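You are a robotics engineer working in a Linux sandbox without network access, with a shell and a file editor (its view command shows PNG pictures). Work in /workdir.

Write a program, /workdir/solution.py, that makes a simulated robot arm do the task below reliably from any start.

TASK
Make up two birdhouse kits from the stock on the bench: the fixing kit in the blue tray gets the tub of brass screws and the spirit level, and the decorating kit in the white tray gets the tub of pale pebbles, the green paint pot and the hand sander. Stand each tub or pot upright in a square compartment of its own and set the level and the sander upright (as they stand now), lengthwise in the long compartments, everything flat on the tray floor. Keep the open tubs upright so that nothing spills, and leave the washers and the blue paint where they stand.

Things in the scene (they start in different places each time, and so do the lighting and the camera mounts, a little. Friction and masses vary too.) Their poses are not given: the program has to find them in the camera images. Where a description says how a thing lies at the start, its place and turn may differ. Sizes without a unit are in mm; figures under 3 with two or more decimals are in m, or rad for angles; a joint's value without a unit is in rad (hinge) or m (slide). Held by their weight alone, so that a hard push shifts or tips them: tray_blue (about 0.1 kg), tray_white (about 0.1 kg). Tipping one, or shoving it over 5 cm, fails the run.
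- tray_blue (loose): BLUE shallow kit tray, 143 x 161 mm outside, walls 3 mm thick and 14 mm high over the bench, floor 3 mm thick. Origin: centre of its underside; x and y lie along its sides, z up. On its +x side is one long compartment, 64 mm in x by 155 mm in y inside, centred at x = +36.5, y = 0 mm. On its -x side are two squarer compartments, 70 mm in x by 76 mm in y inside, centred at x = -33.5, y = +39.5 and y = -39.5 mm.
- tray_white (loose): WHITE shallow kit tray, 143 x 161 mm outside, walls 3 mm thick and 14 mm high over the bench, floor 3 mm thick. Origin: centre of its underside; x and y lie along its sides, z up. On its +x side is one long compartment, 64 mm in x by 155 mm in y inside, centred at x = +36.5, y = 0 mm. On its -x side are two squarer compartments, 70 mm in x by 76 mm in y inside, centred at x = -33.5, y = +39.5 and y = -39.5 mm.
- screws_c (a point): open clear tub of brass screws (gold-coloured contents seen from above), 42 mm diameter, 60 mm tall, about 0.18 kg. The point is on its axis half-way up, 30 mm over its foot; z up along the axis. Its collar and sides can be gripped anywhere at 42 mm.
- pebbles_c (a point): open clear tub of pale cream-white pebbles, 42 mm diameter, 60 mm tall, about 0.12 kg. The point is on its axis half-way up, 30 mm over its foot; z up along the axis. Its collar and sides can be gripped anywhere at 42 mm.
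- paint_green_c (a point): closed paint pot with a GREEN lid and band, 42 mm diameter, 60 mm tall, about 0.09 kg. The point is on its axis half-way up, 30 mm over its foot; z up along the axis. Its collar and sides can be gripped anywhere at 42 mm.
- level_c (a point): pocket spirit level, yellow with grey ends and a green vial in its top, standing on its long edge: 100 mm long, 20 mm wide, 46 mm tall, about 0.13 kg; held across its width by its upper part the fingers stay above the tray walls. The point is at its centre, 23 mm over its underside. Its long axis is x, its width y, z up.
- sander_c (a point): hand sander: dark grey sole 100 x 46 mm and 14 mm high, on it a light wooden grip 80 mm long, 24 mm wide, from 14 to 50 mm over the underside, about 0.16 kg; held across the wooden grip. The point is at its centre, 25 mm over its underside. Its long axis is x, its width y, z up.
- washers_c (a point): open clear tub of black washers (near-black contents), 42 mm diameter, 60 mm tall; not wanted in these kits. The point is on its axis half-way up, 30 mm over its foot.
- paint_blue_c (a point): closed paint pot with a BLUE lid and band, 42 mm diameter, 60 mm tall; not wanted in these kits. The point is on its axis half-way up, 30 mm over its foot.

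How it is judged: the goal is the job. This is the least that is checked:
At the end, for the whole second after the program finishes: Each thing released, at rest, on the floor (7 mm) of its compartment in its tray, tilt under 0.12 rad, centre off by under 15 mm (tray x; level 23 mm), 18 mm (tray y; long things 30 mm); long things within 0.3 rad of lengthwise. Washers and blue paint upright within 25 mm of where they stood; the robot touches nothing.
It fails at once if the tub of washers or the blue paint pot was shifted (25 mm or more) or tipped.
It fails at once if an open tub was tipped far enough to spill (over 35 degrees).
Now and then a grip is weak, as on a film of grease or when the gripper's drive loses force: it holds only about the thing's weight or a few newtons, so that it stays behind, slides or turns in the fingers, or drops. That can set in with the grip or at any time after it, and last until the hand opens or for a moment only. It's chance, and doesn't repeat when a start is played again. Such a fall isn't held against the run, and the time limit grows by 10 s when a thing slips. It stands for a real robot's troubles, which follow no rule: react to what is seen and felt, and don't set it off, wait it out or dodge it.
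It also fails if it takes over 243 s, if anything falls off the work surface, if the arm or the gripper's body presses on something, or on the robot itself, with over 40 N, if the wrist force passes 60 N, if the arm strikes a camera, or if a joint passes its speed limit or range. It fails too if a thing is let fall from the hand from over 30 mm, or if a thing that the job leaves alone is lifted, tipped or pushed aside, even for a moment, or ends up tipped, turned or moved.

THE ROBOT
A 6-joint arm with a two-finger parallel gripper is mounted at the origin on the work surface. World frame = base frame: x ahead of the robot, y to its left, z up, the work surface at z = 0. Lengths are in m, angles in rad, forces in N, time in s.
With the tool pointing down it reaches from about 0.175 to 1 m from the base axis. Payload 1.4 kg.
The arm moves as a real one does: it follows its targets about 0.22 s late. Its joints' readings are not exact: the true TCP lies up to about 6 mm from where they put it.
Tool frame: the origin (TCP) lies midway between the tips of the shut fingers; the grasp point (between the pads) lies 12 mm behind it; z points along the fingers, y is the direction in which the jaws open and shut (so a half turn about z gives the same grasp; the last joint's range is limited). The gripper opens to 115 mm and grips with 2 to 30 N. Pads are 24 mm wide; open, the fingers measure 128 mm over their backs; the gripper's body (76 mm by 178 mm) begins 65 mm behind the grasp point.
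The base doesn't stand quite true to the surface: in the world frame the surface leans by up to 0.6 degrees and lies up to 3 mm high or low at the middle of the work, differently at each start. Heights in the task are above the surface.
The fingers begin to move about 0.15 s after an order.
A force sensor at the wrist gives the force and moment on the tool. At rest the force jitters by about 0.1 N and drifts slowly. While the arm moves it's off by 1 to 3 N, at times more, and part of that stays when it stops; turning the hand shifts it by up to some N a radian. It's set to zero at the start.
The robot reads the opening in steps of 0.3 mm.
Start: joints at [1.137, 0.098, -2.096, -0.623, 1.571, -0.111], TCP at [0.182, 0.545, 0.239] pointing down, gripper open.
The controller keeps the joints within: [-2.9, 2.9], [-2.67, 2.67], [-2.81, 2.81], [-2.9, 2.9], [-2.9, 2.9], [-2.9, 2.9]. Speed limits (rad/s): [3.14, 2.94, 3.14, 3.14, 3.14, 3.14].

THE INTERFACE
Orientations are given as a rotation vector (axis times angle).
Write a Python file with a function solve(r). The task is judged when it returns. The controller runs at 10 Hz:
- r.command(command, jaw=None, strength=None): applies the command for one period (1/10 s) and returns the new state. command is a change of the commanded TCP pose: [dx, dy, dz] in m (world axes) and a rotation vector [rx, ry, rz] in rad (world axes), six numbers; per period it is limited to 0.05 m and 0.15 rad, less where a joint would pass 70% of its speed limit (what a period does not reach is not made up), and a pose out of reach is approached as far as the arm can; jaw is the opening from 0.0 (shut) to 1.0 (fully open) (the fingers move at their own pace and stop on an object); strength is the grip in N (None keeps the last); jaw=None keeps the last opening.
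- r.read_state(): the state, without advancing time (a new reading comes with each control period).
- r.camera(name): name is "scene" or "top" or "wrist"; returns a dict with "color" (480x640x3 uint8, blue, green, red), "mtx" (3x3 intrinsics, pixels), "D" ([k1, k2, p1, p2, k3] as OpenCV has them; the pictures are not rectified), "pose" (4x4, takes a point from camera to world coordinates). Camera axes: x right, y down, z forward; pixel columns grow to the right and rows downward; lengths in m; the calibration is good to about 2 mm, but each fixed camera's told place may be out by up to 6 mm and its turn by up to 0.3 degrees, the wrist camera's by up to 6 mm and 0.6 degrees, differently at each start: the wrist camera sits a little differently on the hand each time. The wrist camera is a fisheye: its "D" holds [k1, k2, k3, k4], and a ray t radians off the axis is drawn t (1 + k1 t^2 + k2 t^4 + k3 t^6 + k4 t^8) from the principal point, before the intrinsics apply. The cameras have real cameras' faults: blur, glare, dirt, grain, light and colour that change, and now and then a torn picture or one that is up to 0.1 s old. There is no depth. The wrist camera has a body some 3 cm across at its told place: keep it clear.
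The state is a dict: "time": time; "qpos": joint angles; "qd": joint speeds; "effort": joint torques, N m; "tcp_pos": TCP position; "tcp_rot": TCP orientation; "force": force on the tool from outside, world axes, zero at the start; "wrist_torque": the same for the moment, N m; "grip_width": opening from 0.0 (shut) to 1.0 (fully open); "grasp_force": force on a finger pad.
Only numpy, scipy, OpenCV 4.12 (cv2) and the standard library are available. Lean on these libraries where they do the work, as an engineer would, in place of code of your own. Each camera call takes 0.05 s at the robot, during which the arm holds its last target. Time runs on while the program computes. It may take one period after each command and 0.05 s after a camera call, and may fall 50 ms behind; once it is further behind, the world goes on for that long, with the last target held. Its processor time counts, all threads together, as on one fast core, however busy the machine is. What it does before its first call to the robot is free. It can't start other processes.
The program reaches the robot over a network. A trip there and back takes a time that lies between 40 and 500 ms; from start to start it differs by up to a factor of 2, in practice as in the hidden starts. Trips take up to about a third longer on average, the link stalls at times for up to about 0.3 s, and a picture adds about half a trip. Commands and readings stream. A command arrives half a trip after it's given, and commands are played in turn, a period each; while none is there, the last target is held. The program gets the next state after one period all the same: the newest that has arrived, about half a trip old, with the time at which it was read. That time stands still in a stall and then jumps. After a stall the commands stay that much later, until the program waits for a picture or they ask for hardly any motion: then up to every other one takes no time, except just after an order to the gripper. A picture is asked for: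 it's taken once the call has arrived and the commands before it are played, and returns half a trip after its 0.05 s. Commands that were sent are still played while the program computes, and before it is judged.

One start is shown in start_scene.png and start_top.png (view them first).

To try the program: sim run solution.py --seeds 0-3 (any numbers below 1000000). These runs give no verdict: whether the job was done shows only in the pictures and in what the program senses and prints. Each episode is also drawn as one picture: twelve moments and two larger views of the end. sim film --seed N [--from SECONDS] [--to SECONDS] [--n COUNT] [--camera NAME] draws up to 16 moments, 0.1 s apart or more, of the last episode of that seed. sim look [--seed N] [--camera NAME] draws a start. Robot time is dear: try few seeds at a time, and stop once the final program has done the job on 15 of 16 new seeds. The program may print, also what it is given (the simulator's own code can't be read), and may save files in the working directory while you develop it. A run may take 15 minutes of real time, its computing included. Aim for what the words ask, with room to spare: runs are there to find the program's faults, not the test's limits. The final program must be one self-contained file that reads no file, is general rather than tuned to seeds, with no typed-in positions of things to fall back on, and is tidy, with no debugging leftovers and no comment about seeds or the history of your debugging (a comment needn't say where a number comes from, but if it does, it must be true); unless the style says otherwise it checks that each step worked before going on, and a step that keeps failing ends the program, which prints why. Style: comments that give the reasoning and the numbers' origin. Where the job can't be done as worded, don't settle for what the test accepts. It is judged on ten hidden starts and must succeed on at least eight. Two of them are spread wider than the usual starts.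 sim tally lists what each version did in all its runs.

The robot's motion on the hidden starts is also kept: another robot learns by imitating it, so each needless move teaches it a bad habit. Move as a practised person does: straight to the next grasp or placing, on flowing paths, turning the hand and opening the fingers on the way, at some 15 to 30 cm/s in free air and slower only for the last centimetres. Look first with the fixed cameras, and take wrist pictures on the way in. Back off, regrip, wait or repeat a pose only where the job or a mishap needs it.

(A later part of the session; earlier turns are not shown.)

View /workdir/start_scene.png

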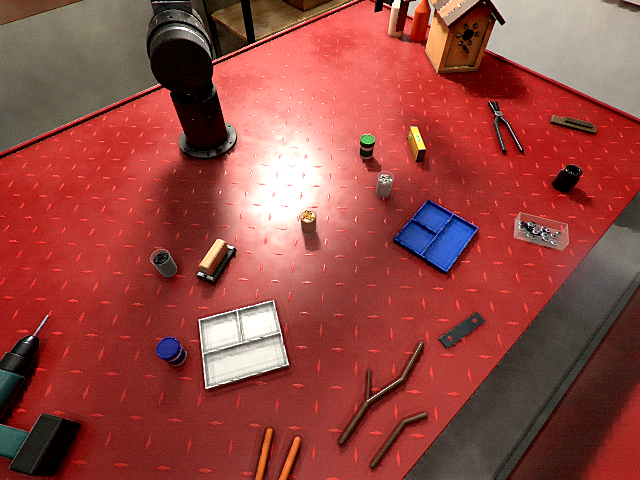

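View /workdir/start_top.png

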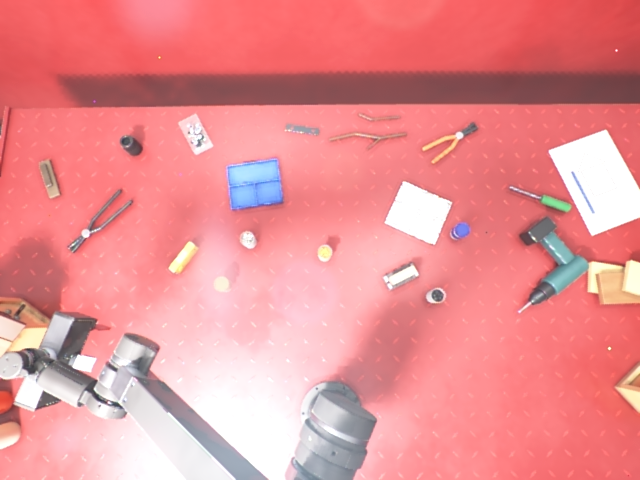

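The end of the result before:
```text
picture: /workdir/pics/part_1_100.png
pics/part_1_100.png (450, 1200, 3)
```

```bash
cd /workdir; sim run solution.py --seeds 104-109 | grep -v drawn
```

```text
seed 104: ran (58.98 s, 1.06 s of it while the program computed)
  peaks (forces smoothed over 0.04 s; joint_speed as a share of its limit): {'wrist_N': 23.92, 'joint_speed': 0.33}
  printed:
    the screws slipped out of the hand
    both kits are made up
seed 105: ran (61.16 s, 1.12 s of it while the program computed)
  peaks (forces smoothed over 0.04 s; joint_speed as a share of its limit): {'wrist_N': 17.58, 'joint_speed': 0.47}
  printed:
    both kits are made up
seed 106: ran (53.87 s, 1.32 s of it while the program computed)
  peaks (forces smoothed over 0.04 s; joint_speed as a share of its limit): {'wrist_N': 15.72, 'joint_speed': 0.29}
  printed:
    both kits are made up
seed 107: ran (52.39 s, 1.28 s of it while the program computed)
  peaks (forces smoothed over 0.04 s; joint_speed as a share of its limit): {'wrist_N': 17.28, 'joint_speed': 0.38}
  printed:
    both kits are made up
seed 108: ran (59.41 s, 1.35 s of it while the program computed)
  peaks (forces smoothed over 0.04 s; joint_speed as a share of its limit): {'wrist_N': 23.55, 'joint_speed': 0.5}
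  printed:
    both kits are made up
seed 109: ran (59.6 s, 1.24 s of it while the program computed)
  peaks (forces smoothed over 0.04 s; joint_speed as a share of its limit): {'wrist_N': 24.94, 'joint_speed': 0.21}
  printed:
    the level slipped out of the hand
    both kits are made up
6 run
```

```bash
cd /workdir; sim run solution.py --seeds 110-115 | grep -v drawn; python3 - <<'E'
import cv2,glob,numpy as np
for k in range(2):
    ims=[]
    for s in range(100+8*k,108+8*k):
        im=cv2.imread(glob.glob(f'pics/film_*_{s}.png')[0])
        w=im[675:975,100:500]; t=cv2.resize(im[790:1000,740:1100],(514,300),interpolation=cv2.INTER_CUBIC)
        x=np.hstack([w,t]);cv2.putText(x,str(s),(5,25),0,.8,(0,255,255),2);ims.append(x)
    cv2.imwrite(f'pics/end{k}.png',np.vstack([np.hstack(ims[i:i+2]) for i in range(0,8,2)]))
    ims=[]
    for s in range(100+8*k,108+8*k):
        im=cv2.imread(glob.glob(f'pics/film_*_{s}.png')[0])
        x=cv2.resize(np.hstack([im[50:210,40:260],im[500:660,940:1160]]),None,fx=2.1,fy=2.1,interpolation=cv2.INTER_CUBIC);cv2.putText(x,str(s),(5,25),0,.8,(0,255,255),2);ims.append(x)
    cv2.imwrite(f'pics/ba{k}.png',np.vstack([np.hstack(ims[i:i+2]) for i in range(0,8,2)]))
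E
```

View /workdir/pics/end0.png

View /workdir/pics/end1.png

View /workdir/pics/ba0.png

View /workdir/pics/ba1.png

```text
seed 110: ran (50.57 s, 1.41 s of it while the program computed)
  peaks (forces smoothed over 0.04 s; joint_speed as a share of its limit): {'wrist_N': 19.44, 'joint_speed': 0.32}
  printed:
    both kits are made up
seed 111: ran (54.67 s, 1.35 s of it while the program computed)
  peaks (forces smoothed over 0.04 s; joint_speed as a share of its limit): {'wrist_N': 15.77, 'joint_speed': 0.3}
  printed:
    both kits are made up
seed 112: ran (60.12 s, 1.24 s of it while the program computed)
  peaks (forces smoothed over 0.04 s; joint_speed as a share of its limit): {'wrist_N': 17.62, 'joint_speed': 0.2}
  printed:
    both kits are made up
seed 113: ran (57.96 s, 1.21 s of it while the program computed)
  peaks (forces smoothed over 0.04 s; joint_speed as a share of its limit): {'wrist_N': 16.12, 'joint_speed': 0.22}
  printed:
    both kits are made up
seed 114: ran (61.86 s, 1.45 s of it while the program computed)
  peaks (forces smoothed over 0.04 s; joint_speed as a share of its limit): {'wrist_N': 17.69, 'joint_speed': 0.35}
  printed:
    the level slipped out of the hand
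    both kits are made up
seed 115: ran (57.85 s, 1.18 s of it while the program computed)
  peaks (forces smoothed over 0.04 s; joint_speed as a share of its limit): {'wrist_N': 27.18, 'joint_speed': 0.34}
  printed:
    both kits are made up
6 run
```

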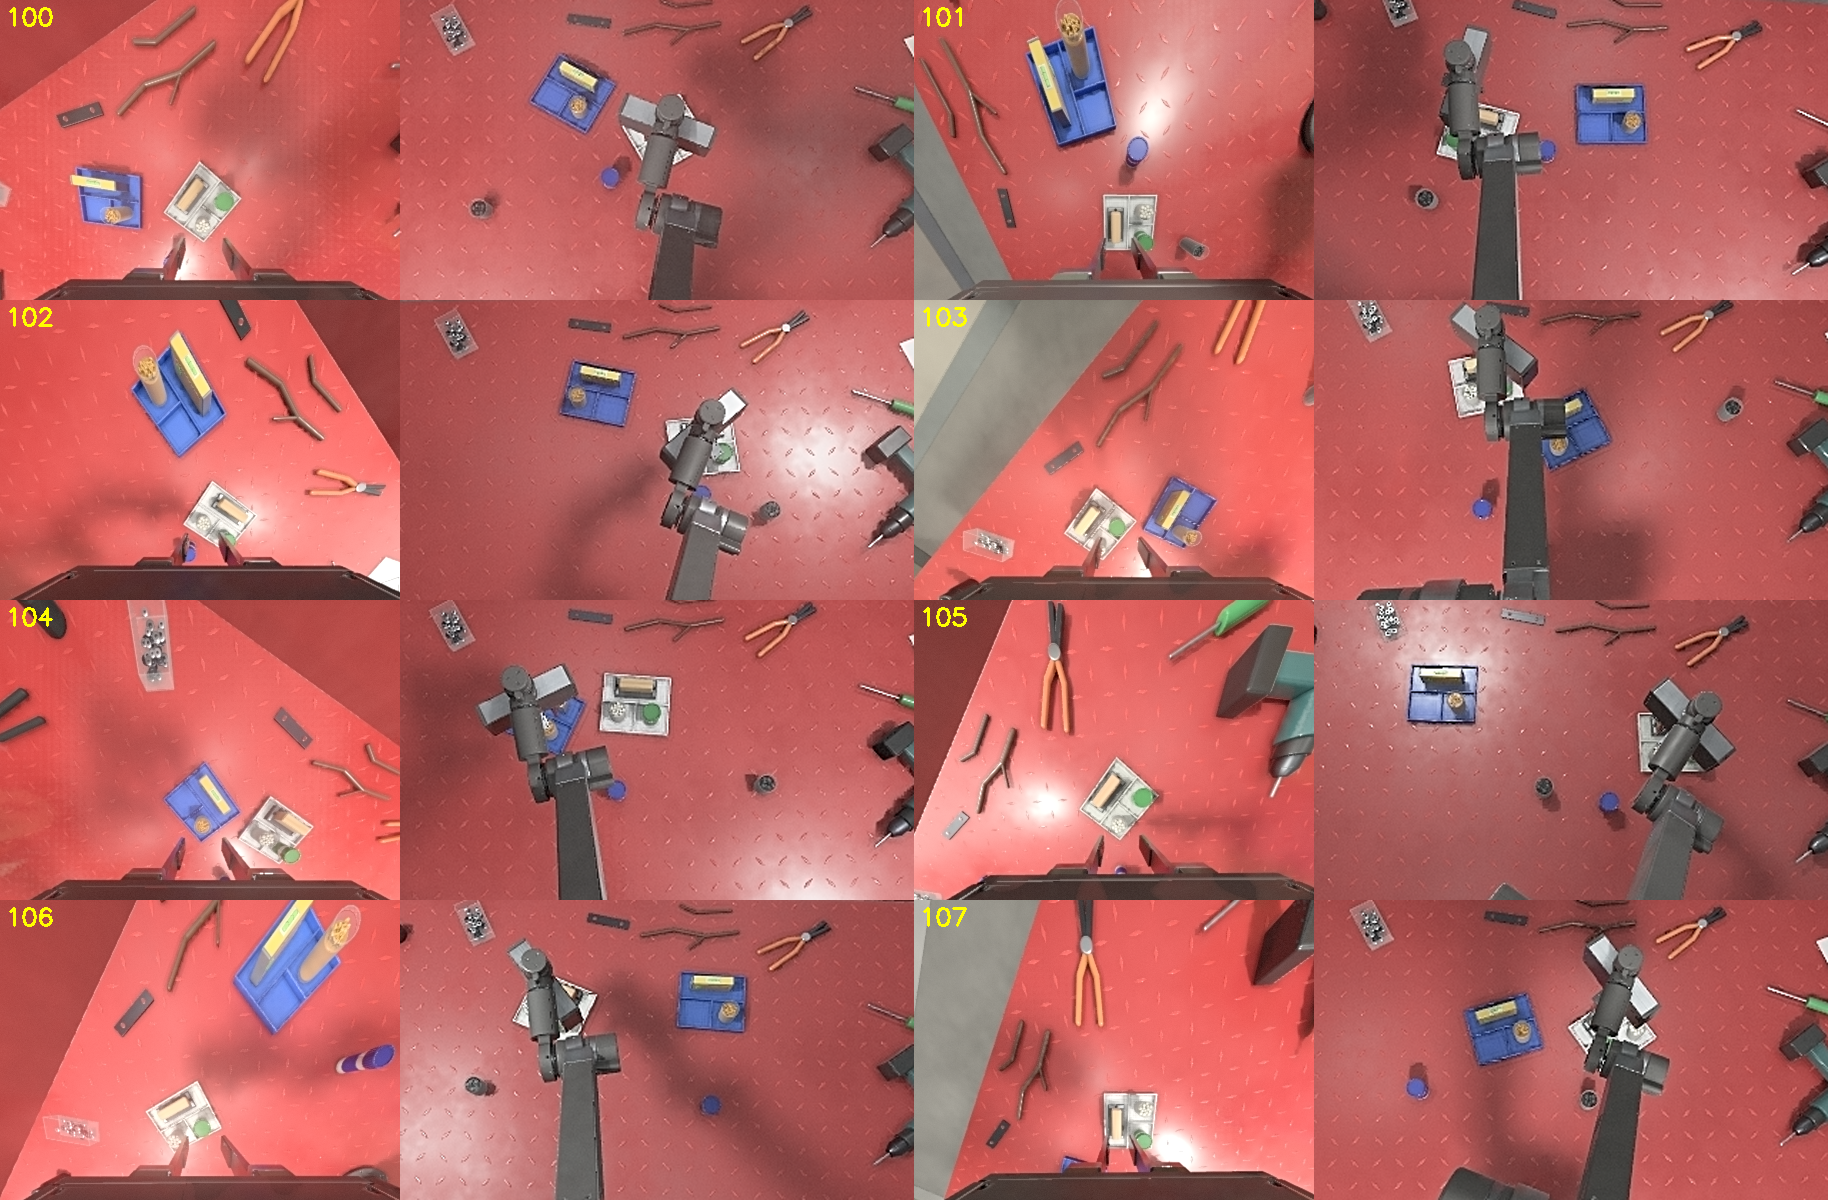

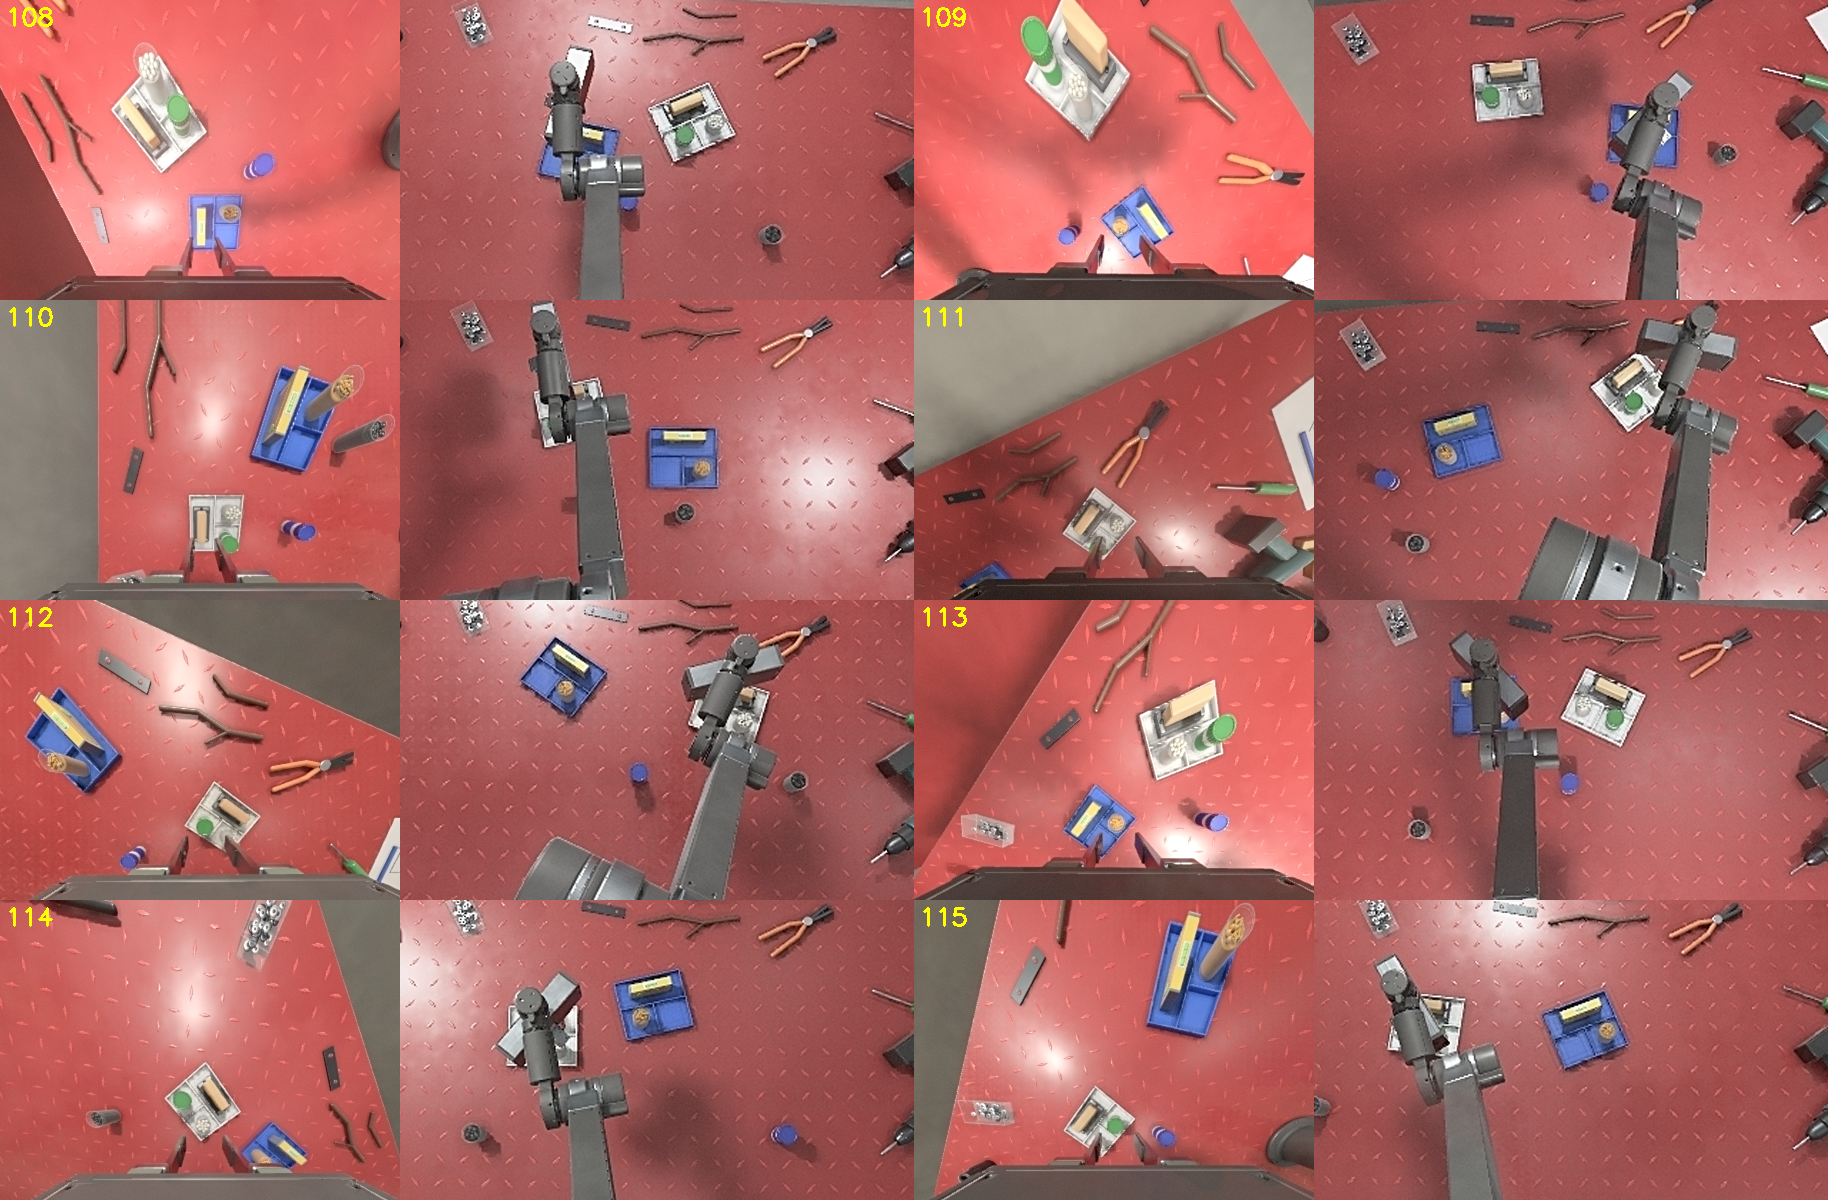

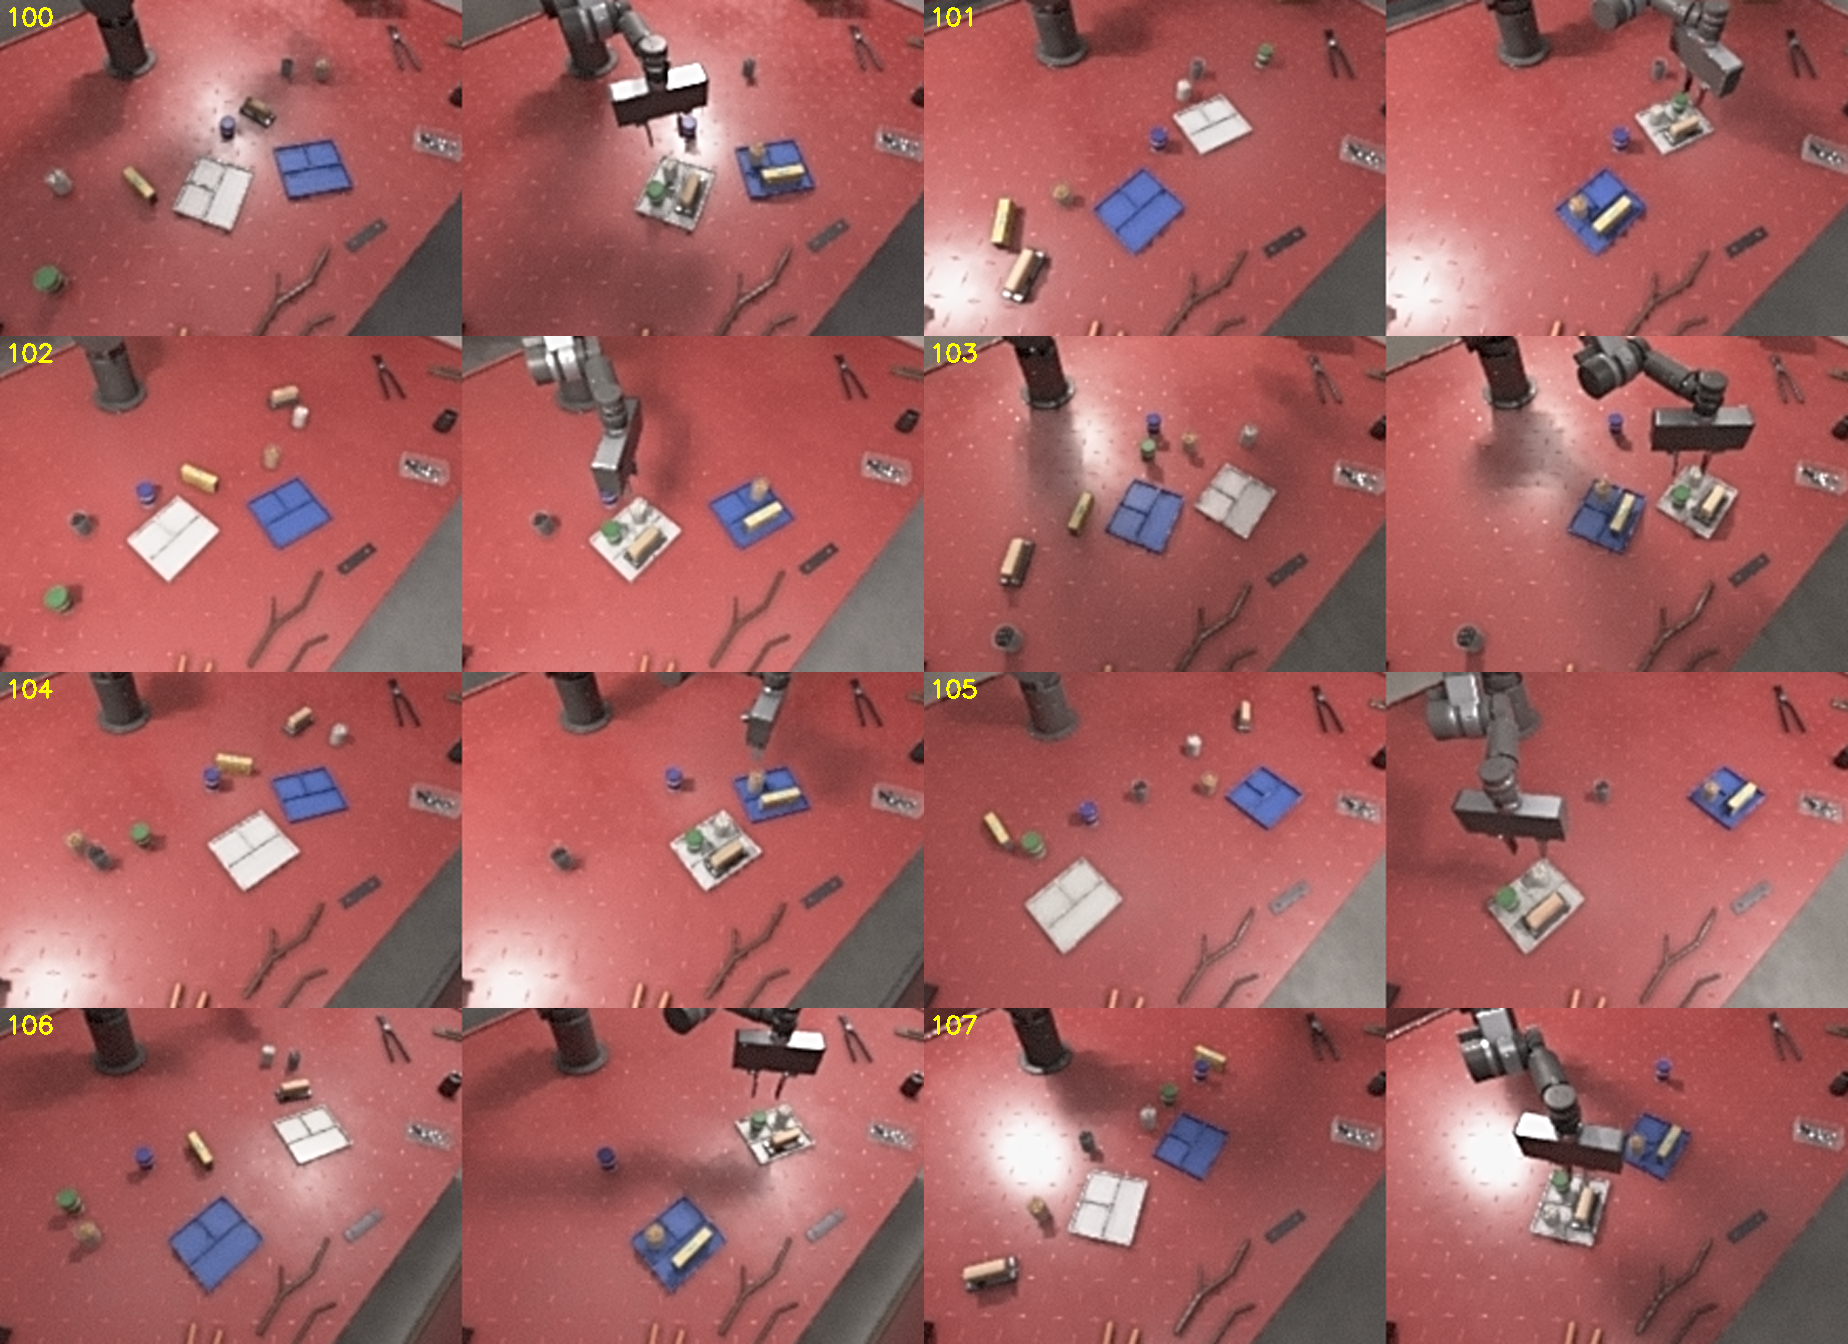

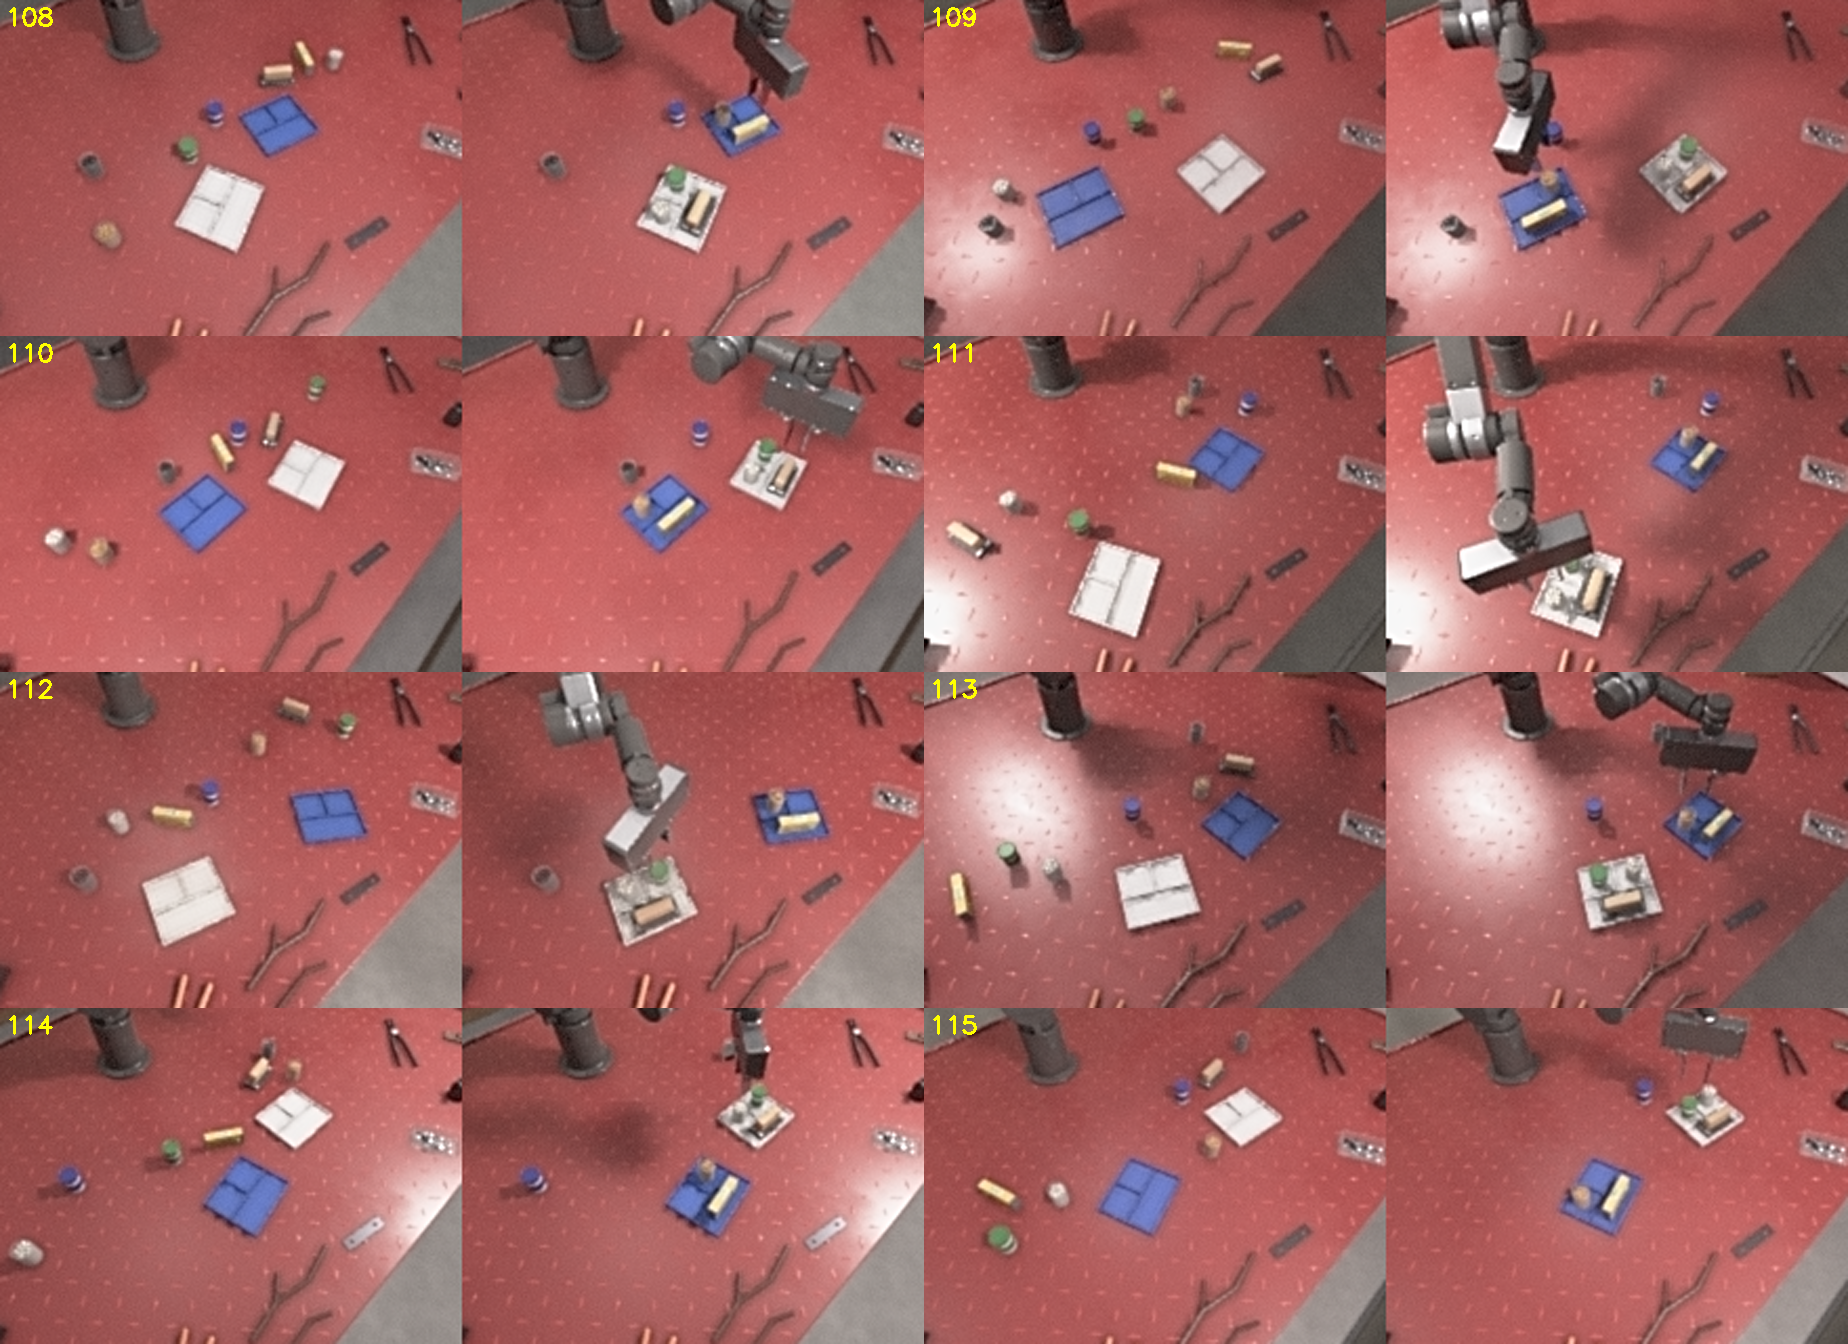

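```bash
cd /workdir; sim film --seed 101 --from 29.4 --to 33.9 --n 16 --camera wrist; sim tally | tail -8; ls pics/part*101*; cp $(ls -t pics/part*101* | head -1) pics/z.png
```

View /workdir/pics/z.png

```text
picture: /workdir/pics/part_2_101.png
version 2, probe.py: 22 runs, on seeds 2-23; peak wrist force 0 N, highest fall 0 mm, largest shift of a thing to be left alone 0 mm
version 3, dev.py: 2 runs, on seeds 2-3; peak wrist force 25 N, highest fall 0 mm, largest shift of a thing to be left alone 0 mm
version 4, dev.py: 2 runs, on seeds 4-5; peak wrist force 15 N, highest fall 8 mm, largest shift of a thing to be left alone 0 mm
version 5, dev.py: 4 runs, on seeds 6-9; peak wrist force 16 N, highest fall 0 mm, largest shift of a thing to be left alone 0 mm
version 6, dev.py: 2 runs, on seeds 10-11; peak wrist force 47 N, highest fall 53 mm, largest shift of a thing to be left alone 0 mm
version 7, dev.py: 2 runs, on seeds 12-13; peak wrist force 17 N, highest fall 62 mm, largest shift of a thing to be left alone 0 mm
version 8, dev.py: 1 runs, on seeds 14; peak wrist force 27 N, highest fall 0 mm, largest shift of a thing to be left alone 0 mm
version 9, solution.py as it stands: 16 runs, on seeds 100-115; peak wrist force 27 N, highest fall 0 mm, largest shift of a thing to be left alone 0 mm
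pics/part_2_101.png
```

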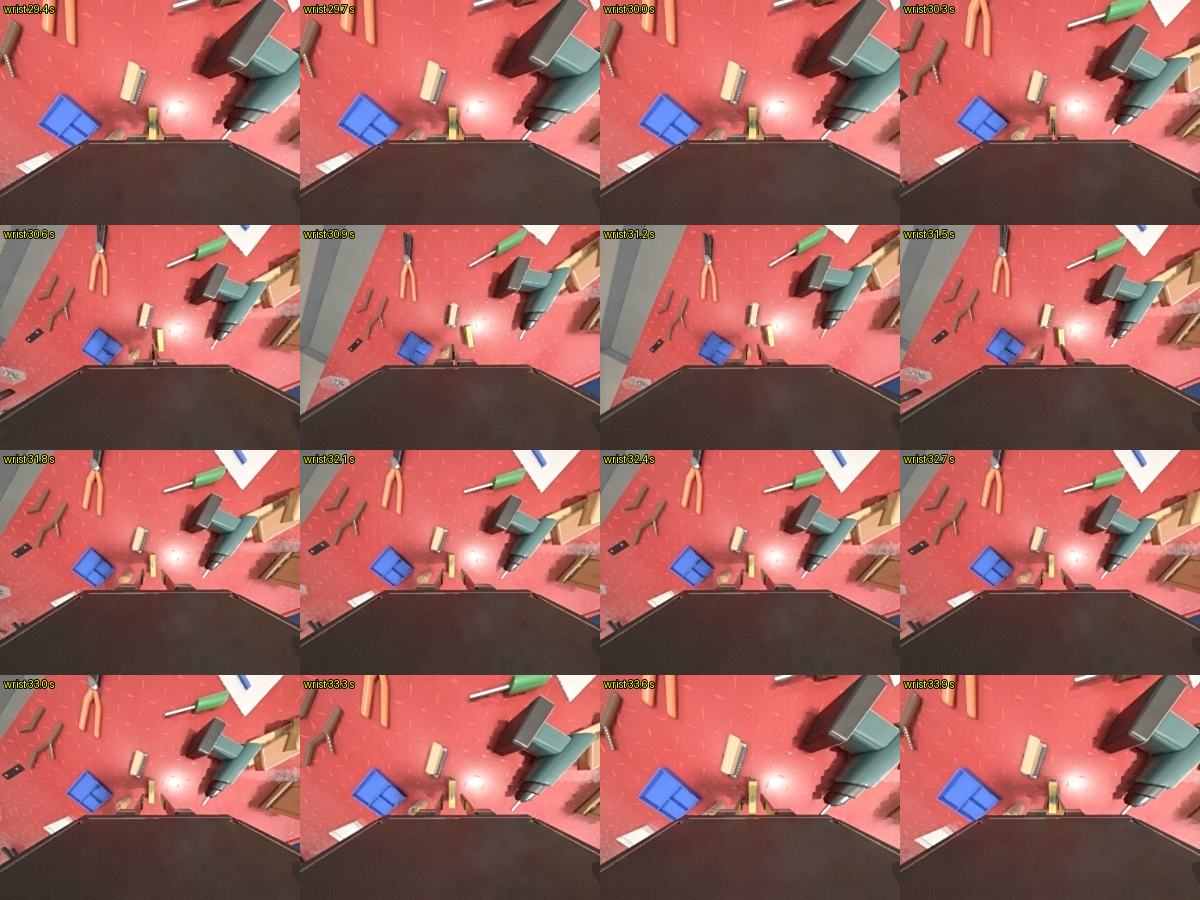

